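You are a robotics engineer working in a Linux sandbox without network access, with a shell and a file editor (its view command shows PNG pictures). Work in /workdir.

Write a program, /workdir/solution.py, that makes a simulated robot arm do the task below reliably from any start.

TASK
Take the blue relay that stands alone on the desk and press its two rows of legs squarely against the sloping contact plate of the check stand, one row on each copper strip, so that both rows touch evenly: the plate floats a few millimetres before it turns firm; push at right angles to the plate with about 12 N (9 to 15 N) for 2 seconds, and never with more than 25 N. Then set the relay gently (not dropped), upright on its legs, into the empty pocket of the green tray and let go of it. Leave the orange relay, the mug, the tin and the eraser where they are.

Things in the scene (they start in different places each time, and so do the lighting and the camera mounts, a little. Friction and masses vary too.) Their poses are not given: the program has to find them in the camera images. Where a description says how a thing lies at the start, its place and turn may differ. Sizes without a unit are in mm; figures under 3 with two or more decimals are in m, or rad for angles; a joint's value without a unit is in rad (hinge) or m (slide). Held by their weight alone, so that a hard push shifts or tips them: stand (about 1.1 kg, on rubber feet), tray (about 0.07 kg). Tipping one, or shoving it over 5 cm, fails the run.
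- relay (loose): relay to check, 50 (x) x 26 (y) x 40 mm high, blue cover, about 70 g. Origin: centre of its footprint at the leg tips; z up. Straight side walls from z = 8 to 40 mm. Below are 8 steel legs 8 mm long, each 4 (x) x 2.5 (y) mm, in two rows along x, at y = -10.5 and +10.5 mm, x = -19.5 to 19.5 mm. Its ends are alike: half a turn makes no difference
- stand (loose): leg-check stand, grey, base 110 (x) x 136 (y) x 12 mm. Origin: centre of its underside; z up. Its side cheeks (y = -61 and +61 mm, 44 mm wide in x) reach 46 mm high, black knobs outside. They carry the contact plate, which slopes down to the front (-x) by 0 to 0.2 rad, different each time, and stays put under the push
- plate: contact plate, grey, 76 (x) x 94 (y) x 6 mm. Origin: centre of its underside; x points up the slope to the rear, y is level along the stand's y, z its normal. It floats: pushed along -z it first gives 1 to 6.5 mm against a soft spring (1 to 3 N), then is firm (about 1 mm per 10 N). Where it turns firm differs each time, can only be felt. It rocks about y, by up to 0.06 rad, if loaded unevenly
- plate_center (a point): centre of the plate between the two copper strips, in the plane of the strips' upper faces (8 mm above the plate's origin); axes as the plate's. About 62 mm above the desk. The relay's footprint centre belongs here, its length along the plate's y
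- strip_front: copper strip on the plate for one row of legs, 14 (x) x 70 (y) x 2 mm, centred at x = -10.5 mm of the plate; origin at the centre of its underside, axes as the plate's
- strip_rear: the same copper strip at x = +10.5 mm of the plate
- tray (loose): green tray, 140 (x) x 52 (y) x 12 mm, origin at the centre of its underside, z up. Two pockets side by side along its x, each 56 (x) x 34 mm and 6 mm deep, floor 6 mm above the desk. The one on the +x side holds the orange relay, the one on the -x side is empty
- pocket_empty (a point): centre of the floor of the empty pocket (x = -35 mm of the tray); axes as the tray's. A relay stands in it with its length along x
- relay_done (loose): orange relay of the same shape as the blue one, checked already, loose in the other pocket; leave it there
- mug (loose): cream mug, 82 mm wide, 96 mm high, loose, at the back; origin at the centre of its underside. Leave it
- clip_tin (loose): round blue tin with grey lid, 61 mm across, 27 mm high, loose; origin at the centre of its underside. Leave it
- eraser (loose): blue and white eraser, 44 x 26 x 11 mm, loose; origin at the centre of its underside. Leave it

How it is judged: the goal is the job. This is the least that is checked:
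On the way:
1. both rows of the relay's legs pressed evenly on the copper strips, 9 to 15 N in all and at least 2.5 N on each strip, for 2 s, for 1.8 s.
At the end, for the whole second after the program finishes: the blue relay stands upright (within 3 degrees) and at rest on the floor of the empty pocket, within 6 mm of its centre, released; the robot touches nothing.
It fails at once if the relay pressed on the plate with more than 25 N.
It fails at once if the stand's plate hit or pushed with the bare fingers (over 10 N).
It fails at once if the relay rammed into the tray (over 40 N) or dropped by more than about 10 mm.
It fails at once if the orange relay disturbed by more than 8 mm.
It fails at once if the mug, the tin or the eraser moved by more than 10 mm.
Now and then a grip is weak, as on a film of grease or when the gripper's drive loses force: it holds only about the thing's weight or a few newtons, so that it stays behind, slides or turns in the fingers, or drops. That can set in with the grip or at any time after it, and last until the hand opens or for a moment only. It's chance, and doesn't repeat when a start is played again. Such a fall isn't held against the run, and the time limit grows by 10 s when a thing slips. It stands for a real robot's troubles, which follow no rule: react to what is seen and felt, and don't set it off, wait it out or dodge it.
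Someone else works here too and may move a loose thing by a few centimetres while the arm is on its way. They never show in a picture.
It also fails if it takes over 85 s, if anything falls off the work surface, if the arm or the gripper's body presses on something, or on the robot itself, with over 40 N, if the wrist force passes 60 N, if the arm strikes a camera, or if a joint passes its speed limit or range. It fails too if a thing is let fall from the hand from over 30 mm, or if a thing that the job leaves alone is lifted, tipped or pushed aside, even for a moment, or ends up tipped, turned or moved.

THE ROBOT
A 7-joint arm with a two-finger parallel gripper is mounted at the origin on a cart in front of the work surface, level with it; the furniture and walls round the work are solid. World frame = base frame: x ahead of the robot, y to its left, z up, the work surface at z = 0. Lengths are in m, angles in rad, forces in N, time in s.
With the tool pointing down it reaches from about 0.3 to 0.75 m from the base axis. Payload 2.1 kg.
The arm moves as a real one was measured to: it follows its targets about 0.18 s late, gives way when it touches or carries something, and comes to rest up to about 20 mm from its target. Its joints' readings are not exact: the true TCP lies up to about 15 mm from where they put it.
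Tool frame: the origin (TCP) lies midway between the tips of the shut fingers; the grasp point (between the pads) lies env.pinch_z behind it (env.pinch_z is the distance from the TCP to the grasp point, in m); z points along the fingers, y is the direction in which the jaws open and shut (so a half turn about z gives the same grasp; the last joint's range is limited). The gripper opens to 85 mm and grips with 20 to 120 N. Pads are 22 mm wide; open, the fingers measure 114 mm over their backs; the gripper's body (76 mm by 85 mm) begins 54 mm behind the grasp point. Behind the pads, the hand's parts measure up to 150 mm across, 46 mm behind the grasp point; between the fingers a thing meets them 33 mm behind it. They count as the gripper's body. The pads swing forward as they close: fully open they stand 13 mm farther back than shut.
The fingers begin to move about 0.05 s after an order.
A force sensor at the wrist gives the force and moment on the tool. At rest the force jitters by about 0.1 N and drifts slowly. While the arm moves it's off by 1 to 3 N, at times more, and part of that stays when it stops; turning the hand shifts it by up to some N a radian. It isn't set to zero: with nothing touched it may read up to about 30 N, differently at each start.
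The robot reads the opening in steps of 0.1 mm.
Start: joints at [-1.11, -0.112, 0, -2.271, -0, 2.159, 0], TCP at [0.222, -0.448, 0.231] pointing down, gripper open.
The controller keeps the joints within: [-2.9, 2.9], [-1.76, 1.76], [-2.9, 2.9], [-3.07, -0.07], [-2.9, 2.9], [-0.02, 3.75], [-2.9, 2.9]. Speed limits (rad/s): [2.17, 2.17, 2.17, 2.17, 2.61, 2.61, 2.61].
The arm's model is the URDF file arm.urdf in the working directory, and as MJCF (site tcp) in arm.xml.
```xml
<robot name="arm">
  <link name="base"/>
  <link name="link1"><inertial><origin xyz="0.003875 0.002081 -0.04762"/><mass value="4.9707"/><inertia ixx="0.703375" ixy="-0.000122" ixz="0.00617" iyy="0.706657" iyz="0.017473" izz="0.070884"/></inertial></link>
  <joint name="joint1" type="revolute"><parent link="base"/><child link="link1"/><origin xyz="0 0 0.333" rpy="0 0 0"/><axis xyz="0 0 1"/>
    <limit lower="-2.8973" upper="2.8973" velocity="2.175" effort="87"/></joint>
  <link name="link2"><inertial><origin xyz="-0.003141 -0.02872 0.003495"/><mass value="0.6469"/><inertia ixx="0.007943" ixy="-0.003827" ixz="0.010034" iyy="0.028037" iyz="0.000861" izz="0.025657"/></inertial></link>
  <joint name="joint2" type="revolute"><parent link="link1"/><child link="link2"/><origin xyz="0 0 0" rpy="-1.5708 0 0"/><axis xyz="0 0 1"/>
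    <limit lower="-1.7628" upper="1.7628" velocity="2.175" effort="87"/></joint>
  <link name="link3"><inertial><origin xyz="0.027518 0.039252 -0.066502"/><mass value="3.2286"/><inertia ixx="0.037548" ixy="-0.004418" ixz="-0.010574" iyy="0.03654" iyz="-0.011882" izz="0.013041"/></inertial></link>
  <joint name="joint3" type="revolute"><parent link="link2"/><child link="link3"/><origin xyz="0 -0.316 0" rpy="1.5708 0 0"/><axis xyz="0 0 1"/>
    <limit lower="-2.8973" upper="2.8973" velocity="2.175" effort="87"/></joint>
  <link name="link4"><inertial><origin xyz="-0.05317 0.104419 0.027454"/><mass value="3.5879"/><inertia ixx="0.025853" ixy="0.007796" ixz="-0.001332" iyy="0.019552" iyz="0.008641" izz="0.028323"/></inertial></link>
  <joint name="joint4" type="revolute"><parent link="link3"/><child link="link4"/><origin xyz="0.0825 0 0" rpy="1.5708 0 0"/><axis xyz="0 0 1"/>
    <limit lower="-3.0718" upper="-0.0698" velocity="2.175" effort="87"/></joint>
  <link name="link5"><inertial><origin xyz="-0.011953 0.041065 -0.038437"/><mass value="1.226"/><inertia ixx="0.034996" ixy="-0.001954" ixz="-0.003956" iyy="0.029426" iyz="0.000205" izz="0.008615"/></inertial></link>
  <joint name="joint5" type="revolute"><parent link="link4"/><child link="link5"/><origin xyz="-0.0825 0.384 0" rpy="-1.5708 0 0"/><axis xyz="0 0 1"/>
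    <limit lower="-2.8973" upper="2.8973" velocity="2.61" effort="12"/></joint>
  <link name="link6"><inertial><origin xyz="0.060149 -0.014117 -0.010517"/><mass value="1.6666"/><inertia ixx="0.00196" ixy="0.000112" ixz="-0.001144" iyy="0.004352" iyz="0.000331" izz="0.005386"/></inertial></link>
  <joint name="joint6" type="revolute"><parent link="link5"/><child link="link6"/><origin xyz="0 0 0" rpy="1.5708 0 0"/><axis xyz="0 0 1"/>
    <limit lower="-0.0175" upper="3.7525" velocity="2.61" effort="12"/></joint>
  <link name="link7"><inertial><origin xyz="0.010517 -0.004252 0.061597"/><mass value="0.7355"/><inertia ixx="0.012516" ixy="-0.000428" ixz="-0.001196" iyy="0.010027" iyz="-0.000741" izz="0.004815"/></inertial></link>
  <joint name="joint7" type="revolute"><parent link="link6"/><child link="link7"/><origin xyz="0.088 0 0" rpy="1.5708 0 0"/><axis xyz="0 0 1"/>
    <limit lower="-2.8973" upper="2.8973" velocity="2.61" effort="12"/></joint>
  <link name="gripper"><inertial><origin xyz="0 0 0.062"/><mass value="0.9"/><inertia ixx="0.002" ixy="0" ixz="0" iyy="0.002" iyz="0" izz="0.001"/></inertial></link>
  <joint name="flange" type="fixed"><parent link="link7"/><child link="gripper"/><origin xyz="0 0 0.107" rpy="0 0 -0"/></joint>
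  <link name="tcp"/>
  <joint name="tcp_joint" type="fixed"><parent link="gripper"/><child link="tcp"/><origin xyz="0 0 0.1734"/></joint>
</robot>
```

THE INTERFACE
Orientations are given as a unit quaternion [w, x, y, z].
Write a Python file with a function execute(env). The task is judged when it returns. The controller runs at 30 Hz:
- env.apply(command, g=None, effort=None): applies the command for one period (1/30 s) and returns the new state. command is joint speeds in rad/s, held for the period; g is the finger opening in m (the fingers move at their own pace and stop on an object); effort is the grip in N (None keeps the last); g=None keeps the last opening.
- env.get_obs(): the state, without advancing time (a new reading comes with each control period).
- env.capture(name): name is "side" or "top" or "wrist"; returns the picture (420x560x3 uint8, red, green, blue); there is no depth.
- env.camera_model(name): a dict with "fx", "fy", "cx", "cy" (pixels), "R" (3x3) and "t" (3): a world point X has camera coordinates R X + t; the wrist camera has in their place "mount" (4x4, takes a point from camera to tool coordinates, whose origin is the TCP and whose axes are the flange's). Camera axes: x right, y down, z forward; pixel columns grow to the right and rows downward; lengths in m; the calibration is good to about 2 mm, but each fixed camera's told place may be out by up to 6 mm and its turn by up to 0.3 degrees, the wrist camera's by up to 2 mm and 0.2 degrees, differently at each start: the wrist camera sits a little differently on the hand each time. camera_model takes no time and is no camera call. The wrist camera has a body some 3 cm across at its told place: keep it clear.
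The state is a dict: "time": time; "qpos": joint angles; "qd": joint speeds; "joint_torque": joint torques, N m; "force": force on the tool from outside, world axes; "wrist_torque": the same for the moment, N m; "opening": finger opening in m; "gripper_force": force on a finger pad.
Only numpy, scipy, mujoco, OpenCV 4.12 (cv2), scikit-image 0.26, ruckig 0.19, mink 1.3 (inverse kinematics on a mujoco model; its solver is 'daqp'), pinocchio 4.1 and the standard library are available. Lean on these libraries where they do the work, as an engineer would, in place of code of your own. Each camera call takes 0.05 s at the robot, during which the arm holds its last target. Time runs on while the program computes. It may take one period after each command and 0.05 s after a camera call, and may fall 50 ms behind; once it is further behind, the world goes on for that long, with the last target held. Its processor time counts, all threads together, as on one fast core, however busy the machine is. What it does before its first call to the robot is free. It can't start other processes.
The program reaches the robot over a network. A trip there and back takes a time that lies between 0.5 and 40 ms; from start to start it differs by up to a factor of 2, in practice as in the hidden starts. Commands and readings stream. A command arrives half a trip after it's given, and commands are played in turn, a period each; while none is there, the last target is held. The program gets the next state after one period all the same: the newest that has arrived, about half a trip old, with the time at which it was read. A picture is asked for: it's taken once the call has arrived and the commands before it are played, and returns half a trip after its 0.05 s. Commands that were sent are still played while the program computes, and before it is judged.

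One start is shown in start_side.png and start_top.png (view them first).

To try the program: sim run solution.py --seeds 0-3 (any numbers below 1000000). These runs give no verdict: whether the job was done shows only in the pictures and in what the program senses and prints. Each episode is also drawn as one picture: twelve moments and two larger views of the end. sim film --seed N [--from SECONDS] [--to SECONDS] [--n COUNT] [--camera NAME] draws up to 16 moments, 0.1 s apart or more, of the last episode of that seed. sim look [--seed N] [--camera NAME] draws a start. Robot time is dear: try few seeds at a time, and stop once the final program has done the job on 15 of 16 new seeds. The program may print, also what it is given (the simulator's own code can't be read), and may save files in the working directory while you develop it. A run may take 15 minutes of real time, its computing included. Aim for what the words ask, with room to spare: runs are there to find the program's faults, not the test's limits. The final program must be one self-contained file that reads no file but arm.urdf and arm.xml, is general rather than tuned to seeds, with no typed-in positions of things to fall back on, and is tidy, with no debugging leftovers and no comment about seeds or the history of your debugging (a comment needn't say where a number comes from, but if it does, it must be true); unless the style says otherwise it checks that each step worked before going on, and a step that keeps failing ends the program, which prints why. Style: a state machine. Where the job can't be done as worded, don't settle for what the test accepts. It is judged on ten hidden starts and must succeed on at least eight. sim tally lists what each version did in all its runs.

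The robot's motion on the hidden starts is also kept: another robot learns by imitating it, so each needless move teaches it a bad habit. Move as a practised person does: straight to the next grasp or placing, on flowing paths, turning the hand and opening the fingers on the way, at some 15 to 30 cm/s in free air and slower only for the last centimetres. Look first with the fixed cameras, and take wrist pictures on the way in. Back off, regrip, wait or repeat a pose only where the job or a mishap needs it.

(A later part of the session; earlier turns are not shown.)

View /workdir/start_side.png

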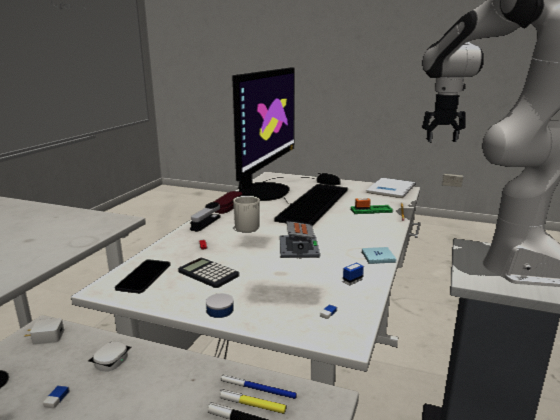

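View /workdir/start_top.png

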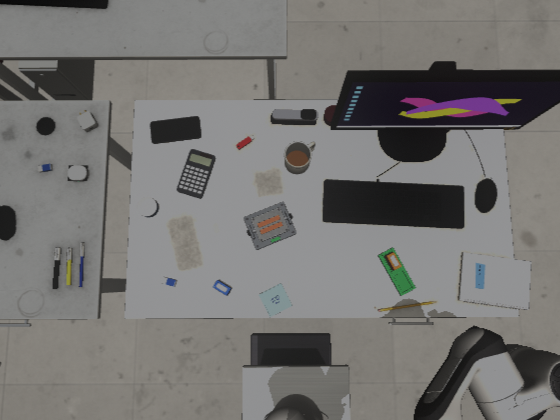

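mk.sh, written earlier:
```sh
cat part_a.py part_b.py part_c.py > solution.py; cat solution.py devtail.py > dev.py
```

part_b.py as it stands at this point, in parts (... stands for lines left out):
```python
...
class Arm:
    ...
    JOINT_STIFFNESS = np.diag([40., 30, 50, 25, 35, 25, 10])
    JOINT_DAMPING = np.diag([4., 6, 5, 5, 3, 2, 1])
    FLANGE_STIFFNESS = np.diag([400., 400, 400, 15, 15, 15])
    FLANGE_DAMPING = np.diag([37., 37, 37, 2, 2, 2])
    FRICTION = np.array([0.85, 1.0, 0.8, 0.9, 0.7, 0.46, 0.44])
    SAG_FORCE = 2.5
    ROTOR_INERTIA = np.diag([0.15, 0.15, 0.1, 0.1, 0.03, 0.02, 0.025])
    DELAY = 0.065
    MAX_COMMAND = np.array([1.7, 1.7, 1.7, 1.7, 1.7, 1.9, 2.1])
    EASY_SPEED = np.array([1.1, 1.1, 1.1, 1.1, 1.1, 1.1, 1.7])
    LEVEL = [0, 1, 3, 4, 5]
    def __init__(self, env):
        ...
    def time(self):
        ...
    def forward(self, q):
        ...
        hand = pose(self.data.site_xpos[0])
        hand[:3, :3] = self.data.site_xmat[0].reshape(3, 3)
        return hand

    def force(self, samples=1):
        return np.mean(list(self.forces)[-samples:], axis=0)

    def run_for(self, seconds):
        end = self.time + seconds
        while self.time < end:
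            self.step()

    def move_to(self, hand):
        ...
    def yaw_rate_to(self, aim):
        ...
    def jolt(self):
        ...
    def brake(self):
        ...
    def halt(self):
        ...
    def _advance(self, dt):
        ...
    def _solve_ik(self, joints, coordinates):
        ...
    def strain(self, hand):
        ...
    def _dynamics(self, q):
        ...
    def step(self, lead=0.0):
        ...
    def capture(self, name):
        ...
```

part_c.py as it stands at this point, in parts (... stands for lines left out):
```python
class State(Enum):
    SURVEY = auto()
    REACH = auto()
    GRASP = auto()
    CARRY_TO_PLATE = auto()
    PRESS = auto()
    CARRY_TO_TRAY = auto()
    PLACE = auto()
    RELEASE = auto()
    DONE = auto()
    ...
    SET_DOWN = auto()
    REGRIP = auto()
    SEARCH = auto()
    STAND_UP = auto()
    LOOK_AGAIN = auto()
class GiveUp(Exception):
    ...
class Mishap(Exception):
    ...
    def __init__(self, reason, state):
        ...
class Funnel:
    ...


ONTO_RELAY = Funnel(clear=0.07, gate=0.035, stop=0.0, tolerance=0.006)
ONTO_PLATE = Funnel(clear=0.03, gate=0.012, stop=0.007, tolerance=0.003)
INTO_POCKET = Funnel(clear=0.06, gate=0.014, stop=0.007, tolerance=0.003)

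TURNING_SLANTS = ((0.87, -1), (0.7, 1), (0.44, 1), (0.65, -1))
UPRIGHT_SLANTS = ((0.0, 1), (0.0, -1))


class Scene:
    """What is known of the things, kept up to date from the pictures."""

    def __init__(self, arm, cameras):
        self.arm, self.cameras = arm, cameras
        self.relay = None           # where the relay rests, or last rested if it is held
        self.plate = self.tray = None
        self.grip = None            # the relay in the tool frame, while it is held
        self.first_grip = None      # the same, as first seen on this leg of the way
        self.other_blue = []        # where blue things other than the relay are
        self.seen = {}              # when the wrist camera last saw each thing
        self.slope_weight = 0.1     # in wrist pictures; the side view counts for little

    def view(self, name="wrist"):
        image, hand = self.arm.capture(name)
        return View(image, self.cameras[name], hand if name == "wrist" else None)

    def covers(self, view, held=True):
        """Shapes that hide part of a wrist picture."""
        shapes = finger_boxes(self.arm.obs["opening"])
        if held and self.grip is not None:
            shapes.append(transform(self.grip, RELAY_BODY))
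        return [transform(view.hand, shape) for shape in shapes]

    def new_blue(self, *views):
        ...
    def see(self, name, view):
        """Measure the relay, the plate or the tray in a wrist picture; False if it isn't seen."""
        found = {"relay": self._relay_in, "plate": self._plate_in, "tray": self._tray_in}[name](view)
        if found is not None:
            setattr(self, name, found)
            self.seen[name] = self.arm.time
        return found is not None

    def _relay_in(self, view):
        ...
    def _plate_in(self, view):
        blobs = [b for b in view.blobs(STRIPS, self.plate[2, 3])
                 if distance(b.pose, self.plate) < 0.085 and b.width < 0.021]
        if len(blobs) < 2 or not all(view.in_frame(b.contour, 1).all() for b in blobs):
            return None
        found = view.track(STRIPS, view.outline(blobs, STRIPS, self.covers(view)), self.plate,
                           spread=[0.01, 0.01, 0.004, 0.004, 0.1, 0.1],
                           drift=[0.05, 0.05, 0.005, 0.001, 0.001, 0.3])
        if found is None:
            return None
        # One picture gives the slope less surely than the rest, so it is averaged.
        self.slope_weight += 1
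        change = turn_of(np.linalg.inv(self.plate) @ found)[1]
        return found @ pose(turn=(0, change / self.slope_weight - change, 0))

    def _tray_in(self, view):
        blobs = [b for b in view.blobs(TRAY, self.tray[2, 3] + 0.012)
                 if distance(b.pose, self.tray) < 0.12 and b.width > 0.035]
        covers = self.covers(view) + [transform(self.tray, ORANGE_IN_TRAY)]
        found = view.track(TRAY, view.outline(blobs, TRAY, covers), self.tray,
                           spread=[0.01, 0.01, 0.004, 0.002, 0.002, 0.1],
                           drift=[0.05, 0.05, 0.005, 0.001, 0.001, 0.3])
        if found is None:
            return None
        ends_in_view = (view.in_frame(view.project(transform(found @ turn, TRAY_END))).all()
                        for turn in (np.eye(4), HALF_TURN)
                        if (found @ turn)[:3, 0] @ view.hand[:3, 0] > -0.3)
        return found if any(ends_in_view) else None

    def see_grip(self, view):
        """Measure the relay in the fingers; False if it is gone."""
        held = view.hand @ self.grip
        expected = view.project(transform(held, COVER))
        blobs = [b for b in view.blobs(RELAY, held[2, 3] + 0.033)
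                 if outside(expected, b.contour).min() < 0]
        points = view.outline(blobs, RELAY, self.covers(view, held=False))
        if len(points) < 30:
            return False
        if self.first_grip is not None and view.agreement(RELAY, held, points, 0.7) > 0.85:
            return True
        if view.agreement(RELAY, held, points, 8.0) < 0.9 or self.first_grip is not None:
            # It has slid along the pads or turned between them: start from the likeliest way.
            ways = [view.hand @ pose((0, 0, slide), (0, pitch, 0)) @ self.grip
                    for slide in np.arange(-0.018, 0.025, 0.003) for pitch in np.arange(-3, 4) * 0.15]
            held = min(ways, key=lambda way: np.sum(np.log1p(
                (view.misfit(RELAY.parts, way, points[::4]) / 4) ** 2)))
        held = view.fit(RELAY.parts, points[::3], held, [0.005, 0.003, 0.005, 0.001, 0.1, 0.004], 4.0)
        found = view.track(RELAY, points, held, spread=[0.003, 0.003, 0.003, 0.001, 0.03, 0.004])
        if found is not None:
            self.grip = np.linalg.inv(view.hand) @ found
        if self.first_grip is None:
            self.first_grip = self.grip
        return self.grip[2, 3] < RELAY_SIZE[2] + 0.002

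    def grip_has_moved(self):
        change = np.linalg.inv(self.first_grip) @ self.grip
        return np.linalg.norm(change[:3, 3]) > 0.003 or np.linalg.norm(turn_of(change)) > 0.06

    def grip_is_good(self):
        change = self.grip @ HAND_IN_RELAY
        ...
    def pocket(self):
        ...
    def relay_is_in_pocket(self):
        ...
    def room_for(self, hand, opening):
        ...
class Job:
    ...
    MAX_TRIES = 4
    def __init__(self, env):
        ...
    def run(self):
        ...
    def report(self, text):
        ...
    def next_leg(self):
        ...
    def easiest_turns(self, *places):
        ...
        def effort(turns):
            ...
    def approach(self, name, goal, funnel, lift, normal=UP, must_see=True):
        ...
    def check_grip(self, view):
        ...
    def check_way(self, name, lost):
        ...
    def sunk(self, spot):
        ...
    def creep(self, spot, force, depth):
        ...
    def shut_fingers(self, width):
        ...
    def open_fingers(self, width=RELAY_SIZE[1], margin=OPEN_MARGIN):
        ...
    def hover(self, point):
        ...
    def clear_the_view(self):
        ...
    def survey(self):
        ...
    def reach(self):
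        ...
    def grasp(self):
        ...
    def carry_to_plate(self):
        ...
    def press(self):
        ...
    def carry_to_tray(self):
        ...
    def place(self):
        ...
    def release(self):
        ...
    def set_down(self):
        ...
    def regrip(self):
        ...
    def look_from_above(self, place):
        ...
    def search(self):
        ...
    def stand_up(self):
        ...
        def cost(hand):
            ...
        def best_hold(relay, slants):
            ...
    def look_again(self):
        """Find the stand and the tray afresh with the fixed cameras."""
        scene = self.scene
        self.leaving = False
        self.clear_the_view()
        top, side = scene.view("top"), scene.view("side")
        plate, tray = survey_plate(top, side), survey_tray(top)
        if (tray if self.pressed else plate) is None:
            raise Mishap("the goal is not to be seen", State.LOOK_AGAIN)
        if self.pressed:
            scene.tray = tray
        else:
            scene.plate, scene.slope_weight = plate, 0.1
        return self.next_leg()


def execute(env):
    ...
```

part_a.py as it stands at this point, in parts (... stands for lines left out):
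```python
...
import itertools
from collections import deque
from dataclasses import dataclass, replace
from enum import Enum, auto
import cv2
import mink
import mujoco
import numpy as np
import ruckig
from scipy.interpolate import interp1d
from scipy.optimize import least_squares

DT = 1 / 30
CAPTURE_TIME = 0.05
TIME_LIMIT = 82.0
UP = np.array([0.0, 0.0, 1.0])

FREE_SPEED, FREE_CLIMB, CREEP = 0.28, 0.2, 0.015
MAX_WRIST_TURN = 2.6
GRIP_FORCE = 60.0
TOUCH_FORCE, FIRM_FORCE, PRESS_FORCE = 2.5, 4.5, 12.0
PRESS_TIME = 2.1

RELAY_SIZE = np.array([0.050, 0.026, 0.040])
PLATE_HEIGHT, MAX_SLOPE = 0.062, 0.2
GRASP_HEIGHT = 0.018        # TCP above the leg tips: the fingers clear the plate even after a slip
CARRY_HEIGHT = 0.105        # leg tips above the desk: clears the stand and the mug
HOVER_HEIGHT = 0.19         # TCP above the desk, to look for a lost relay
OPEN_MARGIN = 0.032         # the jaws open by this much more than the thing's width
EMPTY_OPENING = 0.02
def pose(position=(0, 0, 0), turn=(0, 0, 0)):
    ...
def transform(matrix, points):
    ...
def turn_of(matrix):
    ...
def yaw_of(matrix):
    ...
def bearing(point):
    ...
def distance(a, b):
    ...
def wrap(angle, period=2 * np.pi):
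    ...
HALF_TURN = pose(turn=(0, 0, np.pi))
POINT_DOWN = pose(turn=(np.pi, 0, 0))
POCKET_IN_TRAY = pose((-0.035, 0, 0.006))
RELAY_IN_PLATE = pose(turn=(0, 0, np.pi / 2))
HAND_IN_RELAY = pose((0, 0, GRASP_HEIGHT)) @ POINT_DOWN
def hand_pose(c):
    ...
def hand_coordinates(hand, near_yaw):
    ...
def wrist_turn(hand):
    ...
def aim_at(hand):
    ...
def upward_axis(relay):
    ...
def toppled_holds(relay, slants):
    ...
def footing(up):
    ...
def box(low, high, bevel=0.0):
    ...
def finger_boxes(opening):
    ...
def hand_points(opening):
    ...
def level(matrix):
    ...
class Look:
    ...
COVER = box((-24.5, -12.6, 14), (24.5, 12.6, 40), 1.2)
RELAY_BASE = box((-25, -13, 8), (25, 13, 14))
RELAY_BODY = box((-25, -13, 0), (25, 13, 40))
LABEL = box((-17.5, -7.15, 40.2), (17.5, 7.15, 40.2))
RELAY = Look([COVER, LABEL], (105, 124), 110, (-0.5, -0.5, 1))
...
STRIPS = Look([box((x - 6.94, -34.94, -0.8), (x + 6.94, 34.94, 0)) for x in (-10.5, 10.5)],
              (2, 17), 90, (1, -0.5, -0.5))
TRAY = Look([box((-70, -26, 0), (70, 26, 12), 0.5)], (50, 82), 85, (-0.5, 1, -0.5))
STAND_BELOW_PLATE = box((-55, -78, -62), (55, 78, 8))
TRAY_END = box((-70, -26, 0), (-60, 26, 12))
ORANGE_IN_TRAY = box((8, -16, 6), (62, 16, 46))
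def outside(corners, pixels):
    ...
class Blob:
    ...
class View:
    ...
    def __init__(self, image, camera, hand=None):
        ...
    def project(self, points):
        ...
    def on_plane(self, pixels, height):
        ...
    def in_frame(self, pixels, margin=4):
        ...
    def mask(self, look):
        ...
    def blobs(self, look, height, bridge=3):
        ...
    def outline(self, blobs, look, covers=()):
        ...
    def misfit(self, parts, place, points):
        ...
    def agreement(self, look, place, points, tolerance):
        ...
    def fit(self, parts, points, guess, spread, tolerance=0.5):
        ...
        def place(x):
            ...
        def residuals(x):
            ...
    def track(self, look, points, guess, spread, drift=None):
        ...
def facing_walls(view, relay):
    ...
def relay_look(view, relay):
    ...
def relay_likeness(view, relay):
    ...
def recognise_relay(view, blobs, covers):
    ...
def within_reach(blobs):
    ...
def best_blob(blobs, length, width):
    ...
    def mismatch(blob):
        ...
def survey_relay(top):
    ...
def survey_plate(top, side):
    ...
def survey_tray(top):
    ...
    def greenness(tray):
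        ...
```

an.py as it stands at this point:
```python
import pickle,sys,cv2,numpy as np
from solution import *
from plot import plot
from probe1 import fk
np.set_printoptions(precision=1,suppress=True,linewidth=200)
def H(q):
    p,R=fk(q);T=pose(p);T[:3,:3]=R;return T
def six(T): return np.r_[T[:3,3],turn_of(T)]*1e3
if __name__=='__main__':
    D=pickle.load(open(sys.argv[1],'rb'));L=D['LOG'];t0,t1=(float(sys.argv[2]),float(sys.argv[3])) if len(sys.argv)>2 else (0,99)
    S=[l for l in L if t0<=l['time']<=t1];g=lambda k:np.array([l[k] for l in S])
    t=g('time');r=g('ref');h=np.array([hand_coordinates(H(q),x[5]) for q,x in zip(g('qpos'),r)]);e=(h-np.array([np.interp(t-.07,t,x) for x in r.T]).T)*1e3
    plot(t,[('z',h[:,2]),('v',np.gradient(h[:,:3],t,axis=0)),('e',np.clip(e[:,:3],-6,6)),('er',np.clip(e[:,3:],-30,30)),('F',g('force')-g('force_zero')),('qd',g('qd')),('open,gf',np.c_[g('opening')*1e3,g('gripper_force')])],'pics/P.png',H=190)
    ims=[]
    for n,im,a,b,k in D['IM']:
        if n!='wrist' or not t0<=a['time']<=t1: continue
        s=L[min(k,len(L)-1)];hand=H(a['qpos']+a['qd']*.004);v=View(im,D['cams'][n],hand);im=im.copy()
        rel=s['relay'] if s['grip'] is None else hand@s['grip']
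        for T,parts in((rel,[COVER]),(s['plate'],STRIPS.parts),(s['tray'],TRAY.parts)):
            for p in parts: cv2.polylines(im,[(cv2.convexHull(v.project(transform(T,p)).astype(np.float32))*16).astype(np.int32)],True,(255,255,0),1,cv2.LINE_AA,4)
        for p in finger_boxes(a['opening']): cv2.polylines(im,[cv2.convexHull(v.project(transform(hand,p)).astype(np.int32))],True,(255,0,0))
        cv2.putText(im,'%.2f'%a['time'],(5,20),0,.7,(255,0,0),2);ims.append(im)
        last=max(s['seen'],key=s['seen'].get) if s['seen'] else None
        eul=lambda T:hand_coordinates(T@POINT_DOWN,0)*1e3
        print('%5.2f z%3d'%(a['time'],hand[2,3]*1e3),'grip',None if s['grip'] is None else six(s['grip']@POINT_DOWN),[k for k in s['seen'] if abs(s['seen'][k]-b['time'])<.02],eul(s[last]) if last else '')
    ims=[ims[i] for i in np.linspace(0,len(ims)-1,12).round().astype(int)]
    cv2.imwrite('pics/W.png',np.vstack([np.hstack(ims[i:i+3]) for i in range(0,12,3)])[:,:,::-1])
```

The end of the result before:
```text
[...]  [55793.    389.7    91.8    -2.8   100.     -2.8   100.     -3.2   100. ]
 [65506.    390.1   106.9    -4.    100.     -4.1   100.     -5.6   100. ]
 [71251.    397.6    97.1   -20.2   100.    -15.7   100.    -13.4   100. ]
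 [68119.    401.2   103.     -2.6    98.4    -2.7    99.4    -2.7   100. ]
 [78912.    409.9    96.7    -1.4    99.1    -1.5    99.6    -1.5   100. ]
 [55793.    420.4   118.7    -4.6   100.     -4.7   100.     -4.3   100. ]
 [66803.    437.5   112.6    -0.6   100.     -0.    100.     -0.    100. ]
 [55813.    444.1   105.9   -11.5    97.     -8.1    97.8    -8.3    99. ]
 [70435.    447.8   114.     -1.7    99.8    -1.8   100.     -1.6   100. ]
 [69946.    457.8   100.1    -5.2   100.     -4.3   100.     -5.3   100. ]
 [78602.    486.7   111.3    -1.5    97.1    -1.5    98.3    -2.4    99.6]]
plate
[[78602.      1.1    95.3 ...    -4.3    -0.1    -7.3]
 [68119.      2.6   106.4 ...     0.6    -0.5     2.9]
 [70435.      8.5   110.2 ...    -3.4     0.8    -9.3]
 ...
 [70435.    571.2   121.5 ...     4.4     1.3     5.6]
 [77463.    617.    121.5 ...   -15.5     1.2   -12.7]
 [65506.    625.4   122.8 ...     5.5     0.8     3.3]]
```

```bash
cd /workdir && cat > ed.py <<'E'
def sub(f,a,b):
    s=open(f).read(); assert s.count(a)==1,(f,a,s.count(a)); open(f,'w').write(s.replace(a,b))
E
python3 - <<'E'
from ed import sub
sub('part_b.py','''    def run_for(self, seconds):''','''    def speed(self):
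        """How fast the TCP moves."""
        ahead = self.forward(self.obs["qpos"] + DT * self.obs["qd"])
        return np.linalg.norm(ahead[:3, 3] - self.hand[:3, 3]) / DT

    def run_for(self, seconds):''')
sub('part_c.py','''        self.other_blue = []  ''','''        self.desk = None            # the desk's height as the joint readings put it
        self.other_blue = []  ''')
sub('part_c.py','''        if found is not None:
            setattr(self, name, found)
            self.seen[name] = self.arm.time
        return found is not None
''','''        if found is None:
            return False
        if self.desk is not None:
            # Motion blur shrinks an outline: a hasty picture tells the direction, hardly the distance.
            trust = 1 / (1 + (self.arm.speed() / SHARP_SPEED) ** 2)
            ray = found[:3, 3] - view.eye
            found[:3, 3] += (1 - trust) * (getattr(self, name)[2, 3] - found[2, 3]) * ray / ray[2]
        setattr(self, name, found)
        self.seen[name] = self.arm.time
        return True
''')
sub('part_c.py','''            self.first_grip = self.grip
        return''','''            self.first_grip = self.grip
        if self.desk is None:
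            # The relay has only just been gripped and still stands on the desk.
            self.desk = (view.hand @ self.grip)[2, 3]
            self.plate, self.tray = self.on_desk(self.plate), self.on_desk(self.tray)
        return''')
sub('part_c.py','''    def grip_has_moved(self):''','''    def on_desk(self, place):
        """A place found with the fixed cameras, at the height where the joint readings will put it."""
        return pose((self.desk or 0.0) * UP) @ place

    def grip_has_moved(self):''')
sub('part_c.py','''            scene.tray = tray
''','''            scene.tray = scene.on_desk(tray)
''')
sub('part_c.py','scene.plate, scene.slope_weight = plate, 0.1','scene.plate, scene.slope_weight = scene.on_desk(plate), 0.1')
sub('part_a.py','''MAX_WRIST_TURN = 2.6''','''SHARP_SPEED = 0.05          # below this, the wrist pictures are sharp even in dim light
MAX_WRIST_TURN = 2.6''')
E
sed -i 's/np.set_printoptions(precision=1,/np.set_printoptions(threshold=99999,precision=1,/' an.py
python3 t21.py | sed -n '/plate/,$p' | cut -c1-50 | grep -E '55813|71251'
cat > t22.py <<'E'
from an import *
import glob
for f in sorted(glob.glob('d/r_*.pkl')):
    D=pickle.load(open(f,'rb'));L=D['LOG']
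    i=next(k for k,l in enumerate(L) if l.get('grip') is not None)
    l=L[[k for k in range(1,len(L)) if L[k-1].get('grip') is not None and L[k].get('grip') is None][-1]-1]
    d=(H(L[i]['qpos'])@L[i+1]['grip'])[2,3]*1e3
    print(f,'desk %.1f felt-desk %.1f plate-desk %.1f'%(d,(H(l['qpos'])@l['grip'])[2,3]*1e3-6-d,l['plate'][2,3]*1e3-d))
E
python3 t22.py; sh mk.sh; sim run dev.py --seeds 11,15
```

```text
 [55813.     34.1   105.6    -0.1    -7.1    -0.2 
 [71251.     69.8   109.5    -0.4    -3.5    -0.5 
 [71251.    116.5   107.1     0.5    -0.4     0.5 
 [71251.    134.4   104.9     0.2     3.7     0.2 
 [55813.    197.5   107.5    -1.     -0.9     0.7 
 [55813.    310.1   116.8    -4.2   -47.8     3.1 
 [55813.    488.    120.8     1.4    45.9     3.  
d/r_36085.pkl desk 4.8 felt-desk -0.2 plate-desk 63.7
d/r_39195.pkl desk 4.2 felt-desk 0.6 plate-desk 63.8
d/r_44542.pkl desk 4.4 felt-desk -0.5 plate-desk 62.9
d/r_55793.pkl desk 2.0 felt-desk -0.9 plate-desk 64.8
d/r_55813.pkl desk 2.5 felt-desk -0.5 plate-desk 62.4
d/r_61916.pkl desk 5.8 felt-desk -1.1 plate-desk 63.4
d/r_65506.pkl desk 3.8 felt-desk -0.5 plate-desk 62.5
d/r_65681.pkl desk 4.8 felt-desk -1.5 plate-desk 62.3
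d/r_66803.pkl desk 3.6 felt-desk 0.1 plate-desk 64.5
d/r_68119.pkl desk 3.4 felt-desk -1.4 plate-desk 63.2
d/r_69693.pkl desk 3.2 felt-desk 97.0 plate-desk 62.8
d/r_69946.pkl desk 3.2 felt-desk 0.3 plate-desk 63.3
d/r_70435.pkl desk 4.9 felt-desk -0.3 plate-desk 61.8
d/r_71251.pkl desk 4.6 felt-desk -0.7 plate-desk 64.3
d/r_77463.pkl desk 3.6 felt-desk -0.9 plate-desk 62.9
d/r_78602.pkl desk 4.8 felt-desk -1.9 plate-desk 61.8
d/r_78912.pkl desk 4.7 felt-desk -1.1 plate-desk 64.0
seed 11: ran (16.02 s)
  peaks (forces smoothed over 0.04 s; joint_speed as a share of its limit): {'wrist_N': 11.71, 'joint_speed': 0.43}
  printed:
      0.0 s  SURVEY
      0.2 s  REACH
      4.3 s  GRASP
      4.6 s  CARRY_TO_PLATE
            4.72 grip True [ 0.3  0.  15.4 -0.2 14.6 -0.6] pad force 60 0.024624
      7.3 s  PRESS
     10.7 s    pressed with 12.0 N
            slope 0.056 n=4 plate moved [-0.4 -0.6 -2.3  0.  -4.6  0.9] relay in plate [ 0.2  1.4 -0.6  1.5  3.8 -0.4]
     10.9 s  CARRY_TO_TRAY
     13.1 s  PLACE
     13.7 s  RELEASE
     14.7 s  done: the relay stands in the pocket, 1.3 mm from its centre
            in pocket [ 1.3 -0.3  1.2 -0.3 -1.3 -1.4]
    d/r_55813.pkl
seed 15: ran (16.24 s, 0.05 s of it while the program computed)
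  peaks (forces smoothed over 0.04 s; joint_speed as a share of its limit): {'wrist_N': 11.17, 'joint_speed': 0.56}
  printed:
      0.0 s  SURVEY
      0.2 s  REACH
      2.9 s  GRASP
      3.2 s  CARRY_TO_PLATE
            3.33 grip True [ -0.1   2.2  15.9  -0.2 -18.7   1.7] pad force 61 0.02451
      7.0 s  PRESS
     10.5 s    pressed with 12.0 N
            slope 0.146 n=4 plate moved [-0.6 -0.5 -7.   0.  -3.1 -0.4] relay in plate [ 0.5  0.5 -2.6 -0.2  3.1 -1.5]
     10.7 s  CARRY_TO_TRAY
            10.79 grip True [ -0.5   2.3  13.5  -0.4 -19.    0.3] pad force 66 0.02451
     13.4 s  PLACE
     13.8 s  RELEASE
     14.9 s  done: the relay stands in the pocket, 2.2 mm from its centre
            in pocket [ 1.9 -1.1  2.4 -1.1 -0.1 -1.7]
    d/r_71251.pkl
seed 11 drawn, picture: /workdir/pics/film_58_11.png
seed 15 drawn, picture: /workdir/pics/film_58_15.png
2 run
```

```bash
cd /workdir && python3 t21.py | sed -n '/plate/,$p' | cut -c1-42 | tr -d '[]' | awk 'NR>1{b=int($2/100); n[b]++; s[b]+=$5; q[b]+=$5*$5} END{for(b=0;b<7;b++) if(n[b]) print b*100,n[b],s[b]/n[b],sqrt(q[b]/n[b])}'
python3 - <<'E'
from ed import sub
sub('part_c.py','''            # Motion blur shrinks an outline: a hasty picture tells the direction, hardly the distance.
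            trust = 1 / (1 + (self.arm.speed() / SHARP_SPEED) ** 2)
            ray = found[:3, 3] - view.eye
            found[:3, 3] += (1 - trust) * (getattr(self, name)[2, 3] - found[2, 3]) * ray / ray[2]
''','''            # Blur shrinks an outline, so that it tells the direction well but not the distance.
            ray, drop = found[:3, 3] - view.eye, getattr(self, name)[2, 3] - found[2, 3]
            found[:3, 3] += (1 - self.sharpness()) * drop * ray / ray[2]
''')
sub('part_c.py','''    def covers(self, view, held=True):''','''    def sharpness(self):
        """How far a wrist picture taken just now is free of motion blur, from 0 to 1."""
        return 1 / (1 + (self.arm.speed() / BLUR_SPEED) ** 2)

    def covers(self, view, held=True):''')
sub('part_c.py','''        self.slope_weight += 1
        change = turn_of(np.linalg.inv(self.plate) @ found)[1]
        return found @ pose(turn=(0, change / self.slope_weight - change, 0))''','''        weight = self.sharpness()
        self.slope_weight += weight
        change = turn_of(np.linalg.inv(self.plate) @ found)[1]
        return found @ pose(turn=(0, change * (weight / self.slope_weight - 1), 0))''')
sub('part_c.py','''self.slope_weight = 0.1     # in wrist pictures; the side view counts for little''','''self.slope_weight = SIDE_VIEW_WEIGHT''')
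sub('part_c.py','scene.on_desk(plate), 0.1','scene.on_desk(plate), SIDE_VIEW_WEIGHT')
sub('part_c.py','''UPRIGHT_SLANTS = ((0.0, 1), (0.0, -1))
''','''UPRIGHT_SLANTS = ((0.0, 1), (0.0, -1))

BLUR_SPEED = 0.06           # the hand's speed at which a wrist picture counts half
SIDE_VIEW_WEIGHT = 0.05     # what the side view's slope counts for, in sharp wrist pictures
''')
sub('part_a.py','''SHARP_SPEED = 0.05          # below this, the wrist pictures are sharp even in dim light
''','')
sub('hook.py',"n=%d","n=%.1f")
E
sh mk.sh; python3 an.py d/r_71251.pkl 12 15 | cut -c1-150
```

View /workdir/pics/P.png

```text
0 77 -2.61558 11.066
100 14 -0.685714 10.3218
200 9 -1.4 14.1751
300 6 -0.5 20.5914
400 4 25.55 28.8934
500 5 3.04 10.3389
600 2 -13.45 14.4383
12.00 z118 grip [ -0.5   2.3  13.5  -0.4 -19.    0.3] [] [ 708.9  115.8   69.   -73.8 -125.6 -561.8]
12.18 z116 grip [ -0.5   2.3  13.5  -0.4 -19.    0.3] [] [ 708.9  115.8   69.   -73.8 -125.6 -561.8]
12.38 z101 grip [ -0.5   2.3  13.5  -0.4 -19.    0.3] ['tray'] [444.8 308.3   3.8   0.1  -0.3 545.1]
12.62 z 80 grip [ -0.5   2.3  13.5  -0.4 -19.    0.3] ['tray'] [445.9 309.1   2.7   0.1  -0.4 553.4]
12.88 z 53 grip [ -0.5   2.3  13.5  -0.4 -19.    0.3] ['tray'] [448.8 308.7   2.4   0.1  -0.6 547.8]
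13.13 z 35 grip [ -0.5   2.3  13.5  -0.4 -19.    0.3] ['tray'] [449.6 309.    2.6   0.   -0.7 547.7]
13.38 z 35 grip [ -0.5   2.3  13.5  -0.4 -19.    0.3] ['tray'] [449.  308.9   2.4   0.   -0.9 548.7]
14.57 z 71 grip None ['relay'] [421.3 290.7  10.8  -0.9  -1.5 547.1]
```

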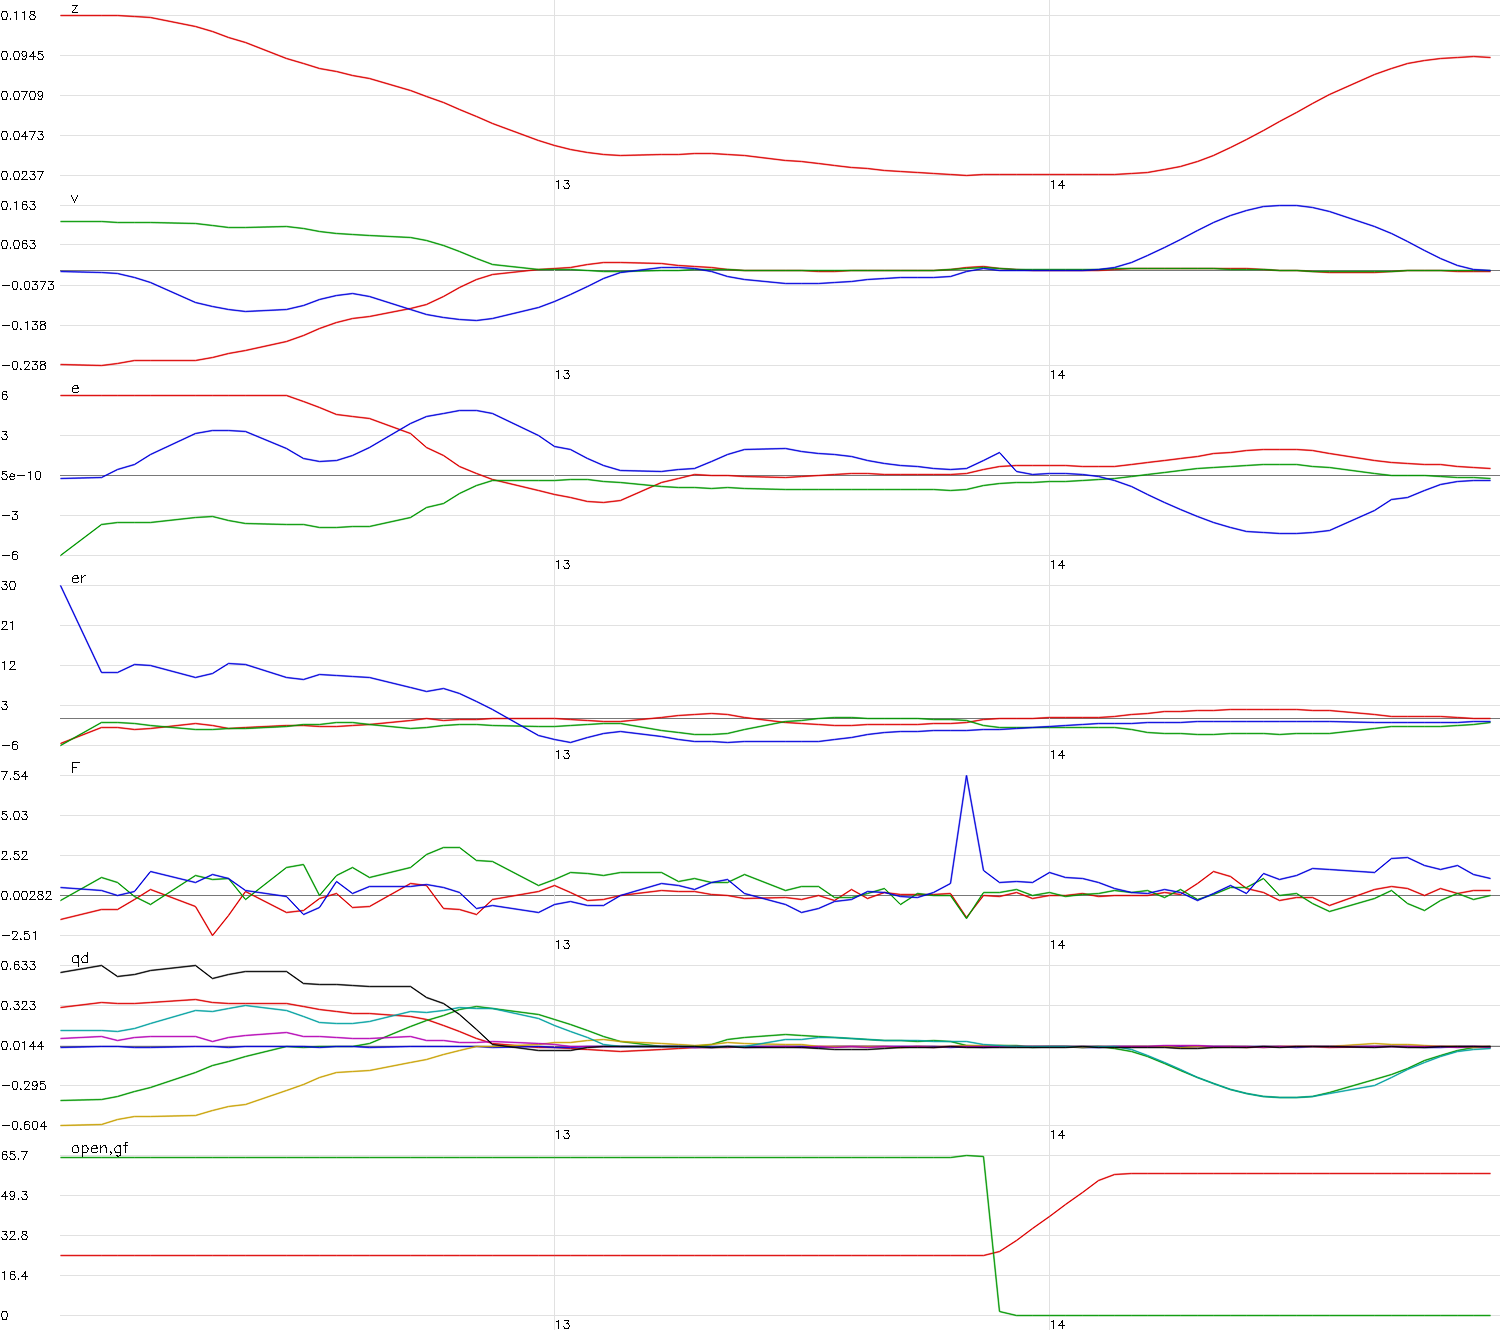

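```bash
cd /workdir && cat > t23.py <<'E'
from an import *
import glob
for f in sorted(glob.glob('d/r_*.pkl')):
    D=pickle.load(open(f,'rb'));L=D['LOG'];out=[]
    for n,im,a,b,k in D['IM']:
        if n!='wrist' or k>=len(L): continue
        s=L[k]
        if s['grip'] is None or abs(s['seen'].get('plate',-9)-b['time'])>.02: continue
        hand=H(a['qpos']+a['qd']*.004);v=View(im,D['cams'][n],hand);T=s['plate']
        sp=np.linalg.norm((H(b['qpos']+b['qd']*.01)-H(b['qpos']))[:3,3])*100
        cov=[transform(hand,x) for x in finger_boxes(a['opening'])+[transform(s['grip'],RELAY_BODY)]]
        B=[x for x in v.blobs(STRIPS,T[2,3]) if distance(x.pose,T)<.085 and x.width<.021]
        F=v.fit(STRIPS.parts,v.outline(B,STRIPS,cov),T,[.01,.01,.004,.004,.1,.1])
        out.append((sp,np.arcsin(F[2,0])*1e3,hand[2,3]*1e3))
    if not out: continue
    o=np.array(out);av=lambda c:np.average(o[:,1],weights=1/(1+(o[:,0]/c)**2))
    print(f[4:9],'eq %.0f w.1 %.0f w.06 %.0f |'%(o[:,1].mean(),av(.1),av(.06)),' '.join('%.0f@%.2f/%d'%(x[1],x[0],x[2]) for x in o[:9]))
E
python3 t23.py
```

```text
36085 eq 214 w.1 212 w.06 211 | 225@0.09/108 206@0.06/106 209@0.02/95
39195 eq 115 w.1 115 w.06 116 | 113@0.11/119 115@0.10/108 121@0.03/114 110@0.07/101
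44542 eq 94 w.1 95 w.06 95 | 94@0.12/121 89@0.11/109 98@0.05/111
55793 eq 141 w.1 142 w.06 141 | 138@0.20/122 140@0.13/114 150@0.05/100 135@0.02/106
55813 eq 54 w.1 60 w.06 61 | 8@0.22/120 87@0.19/116 59@0.05/105 63@0.03/105
61916 eq 155 w.1 155 w.06 155 | 162@0.10/111 150@0.08/108 156@0.01/99 153@0.03/98
65506 eq 201 w.1 199 w.06 199 | 219@0.25/122 193@0.17/121 198@0.09/116 195@0.05/95 201@0.00/84 200@0.04/86
65681 eq 87 w.1 88 w.06 88 | 87@0.14/123 72@0.10/122 84@0.10/121 78@0.08/107 88@0.01/102 82@0.02/105 92@0.03/107 91@0.02/101 89@0.02/106
66803 eq 34 w.1 35 w.06 35 | 32@0.05/102 37@0.03/97
68119 eq 51 w.1 53 w.06 56 | 49@0.19/121 47@0.12/106 44@0.10/96 62@0.02/106
69693 eq 157 w.1 162 w.06 164 | 144@0.14/119 148@0.16/114 168@0.06/101 168@0.01/95
69946 eq 168 w.1 168 w.06 167 | 168@0.26/122 169@0.20/121 171@0.09/109 166@0.01/93
70435 eq 187 w.1 186 w.06 185 | 178@0.25/121 210@0.10/121 194@0.07/116 191@0.03/98 186@0.01/109 186@0.02/111 186@0.06/102 178@0.01/110 181@0.02/111
71251 eq 146 w.1 145 w.06 144 | 152@0.07/112 149@0.06/110 147@0.06/101 138@0.00/95
77463 eq 148 w.1 149 w.06 149 | 142@0.27/121 147@0.23/120 147@0.08/113 154@0.01/104 156@0.02/106 144@0.03/108 146@0.05/95 146@0.01/102 146@0.02/105
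78602 eq 153 w.1 154 w.06 154 | 145@0.20/122 157@0.14/118 152@0.05/100 156@0.02/95
78912 eq 61 w.1 68 w.06 70 | 61@0.13/123 46@0.24/122 47@0.18/120 83@0.08/111 69@0.01/97
```

```bash
cd /workdir && python3 - <<'E'
from ed import sub
sub('part_c.py','return 1 / (1 + (self.arm.speed() / BLUR_SPEED) ** 2)','return 1 / np.hypot(1, self.arm.speed() / BLUR_SPEED)')
sub('part_c.py','(1 - self.sharpness()) * drop','(1 - self.sharpness() ** 2) * drop')
sub('part_c.py',"BLUR_SPEED = 0.06           # the hand's speed at which a wrist picture counts half","BLUR_SPEED = 0.06           # above this speed of the hand, wrist pictures may be blurred")
sub('part_c.py',"SIDE_VIEW_WEIGHT = 0.05     #","SIDE_VIEW_WEIGHT = 0.1      #")
sub('part_c.py','''"""A place found with the fixed cameras, at the height where the joint readings will put it."""''','''"""A place found by the fixed cameras, at the height where the joint readings put it."""''')
E
sh mk.sh; awk 'length>103{print FILENAME":"FNR": "length}' solution.py; python3 - <<'E'
import ast,re,collections
s=open('/workdir/solution.py').read();t=ast.parse(s)
names=set()
for n in ast.walk(t):
    if isinstance(n,(ast.FunctionDef,ast.ClassDef)): names.add(n.name)
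    elif isinstance(n,ast.Name) and isinstance(n.ctx,ast.Store): names.add(n.id)
    elif isinstance(n,ast.Attribute) and isinstance(n.ctx,ast.Store): names.add(n.attr)
    elif isinstance(n,ast.alias): names.add(n.name)
print([n for n in names if len(re.findall(r'\b'+re.escape(n)+r'\b',s))<2])
E
sim run solution.py --seeds 17-20
```

```text
solution.py:1195: 106
['_', 'numpy', 'release', 'current_velocity', 'regrip', 'search', 'press', 'grasp', 'carry_to_plate', 'target_position', 'set_down', 'current_acceleration', 'survey', 'carry_to_tray', 'current_position', 'stand_up', 'look_again', 'execute']
seed 17: ran (14.48 s)
  peaks (forces smoothed over 0.04 s; joint_speed as a share of its limit): {'wrist_N': 11.56, 'joint_speed': 0.59}
  printed:
      0.0 s  SURVEY
      0.2 s  REACH
      2.4 s  GRASP
      2.7 s  CARRY_TO_PLATE
      5.5 s  PRESS
      9.1 s    pressed with 12.1 N
      9.2 s  CARRY_TO_TRAY
     11.6 s  PLACE
     12.1 s  RELEASE
     13.2 s  done: the relay stands in the pocket, 1.4 mm from its centre
seed 18: ran (17.38 s)
  peaks (forces smoothed over 0.04 s; joint_speed as a share of its limit): {'wrist_N': 11.04, 'joint_speed': 0.37}; upsets: ['relay was moved 35 mm at 3.1 s']
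  printed:
      0.0 s  SURVEY
      0.2 s  REACH
      4.8 s  GRASP
      5.2 s  CARRY_TO_PLATE
      7.8 s  PRESS
     11.4 s    pressed with 11.9 N
     11.5 s  CARRY_TO_TRAY
     14.6 s  PLACE
     15.0 s  RELEASE
     16.1 s  done: the relay stands in the pocket, 1.5 mm from its centre
seed 19: ran (15.26 s, 0.05 s of it while the program computed)
  peaks (forces smoothed over 0.04 s; joint_speed as a share of its limit): {'wrist_N': 11.74, 'joint_speed': 0.44}
  printed:
      0.0 s  SURVEY
      0.2 s  REACH
      2.9 s  GRASP
      3.3 s  CARRY_TO_PLATE
      6.5 s  PRESS
      9.9 s    pressed with 12.0 N
     10.1 s  CARRY_TO_TRAY
     12.4 s  PLACE
     12.9 s  RELEASE
     14.0 s  done: the relay stands in the pocket, 1.2 mm from its centre
seed 20: ran (16.83 s)
  peaks (forces smoothed over 0.04 s; joint_speed as a share of its limit): {'wrist_N': 11.51, 'joint_speed': 0.64}; upsets: ['relay was moved 26 mm at 2.6 s']
  printed:
      0.0 s  SURVEY
      0.2 s  REACH
      4.3 s  GRASP
      4.6 s  CARRY_TO_PLATE
      7.5 s  PRESS
     11.1 s    pressed with 12.1 N
     11.2 s  CARRY_TO_TRAY
     13.9 s  PLACE
     14.5 s  RELEASE
     15.5 s  done: the relay stands in the pocket, 1.2 mm from its centre
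seed 17 drawn, picture: /workdir/pics/film_62_17.png
seed 18 drawn, picture: /workdir/pics/film_62_18.png
seed 19 drawn, picture: /workdir/pics/film_62_19.png
seed 20 drawn, picture: /workdir/pics/film_62_20.png
4 run
```

```bash
cd /workdir && sed -n 1195p solution.py
```

View /workdir/pics/film_62_20.png

```text
        """Hover so that the wrist camera looks at a place, more from the side if the first look fails."""
```

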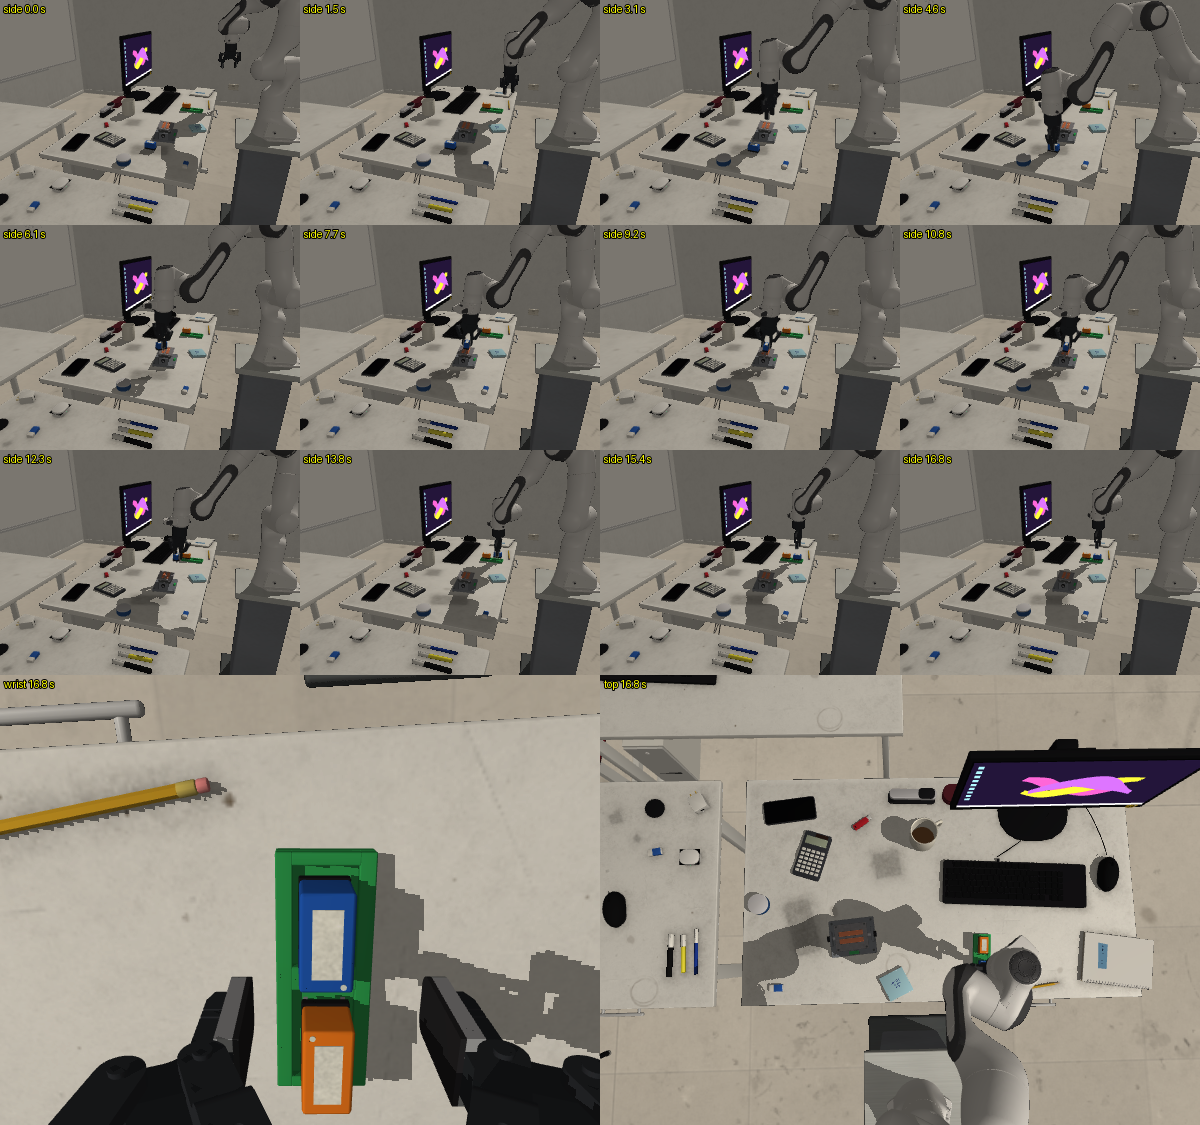

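```bash
cd /workdir && python3 - <<'E'
from ed import sub
sub('part_c.py','"""Hover so that the wrist camera looks at a place, more from the side if the first look fails."""','"""Hover to look at a place with the wrist camera; if that fails, more from the side."""')
E
sh mk.sh; cat exp4.py
```

```text

class Exp(Measured):
    """one injected mishap per start"""
    def __init__(s,env):
        super().__init__(env); s.mode=MODES[int(abs(env.camera_model('top')['t'][0])*1e6)]; print('   TEST',s.mode); s.done=False; step=s.arm.step; s.n=0
        def hooked(*a,**k):
            if s.mode=='hold' and not s.arm.steering and not s.done:
                s.n+=1
                if s.n==45: s.arm.opening=.028; s.done=True
            step(*a,**k)
        s.arm.step=hooked
    def survey(s):
        r=super().survey()
        if s.mode=='moved':
            for n,d in(('plate',(.02,-.035,0)),('tray',(.035,.02,0)),('relay',(-.03,.03,0))): setattr(s.scene,n,getattr(s.scene,n)@pose(d,(0,0,.2)))
        return r
    def grasp(s):
        r=super().grasp()
        if s.mode=='behind' and not s.done: s.done=True; s.arm.opening=.028
        return r
    def press(s):
        if s.mode=='creep' and not s.done:
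            s.done=True; c=s.creep
            def creep(spot,f,d): c(spot,1.,0); s.arm.opening=.028; s.creep=c; return c(spot,f,d)
            s.creep=creep
        return super().press()
    def check_way(s,name,lost):
        if s.mode=='drop' and not s.done and name=='tray' and distance(s.arm.hand,s.scene.relay)>.11:
            s.done=True; s.arm.opening=.04; s.arm.run_for(.2); s.arm.opening=0
        super().check_way(name,lost)
JOB=Exp
MODES={66803:'drop',69693:'drop',68119:'drop',36085:'drop',44542:'drop',65506:'drop'}
```

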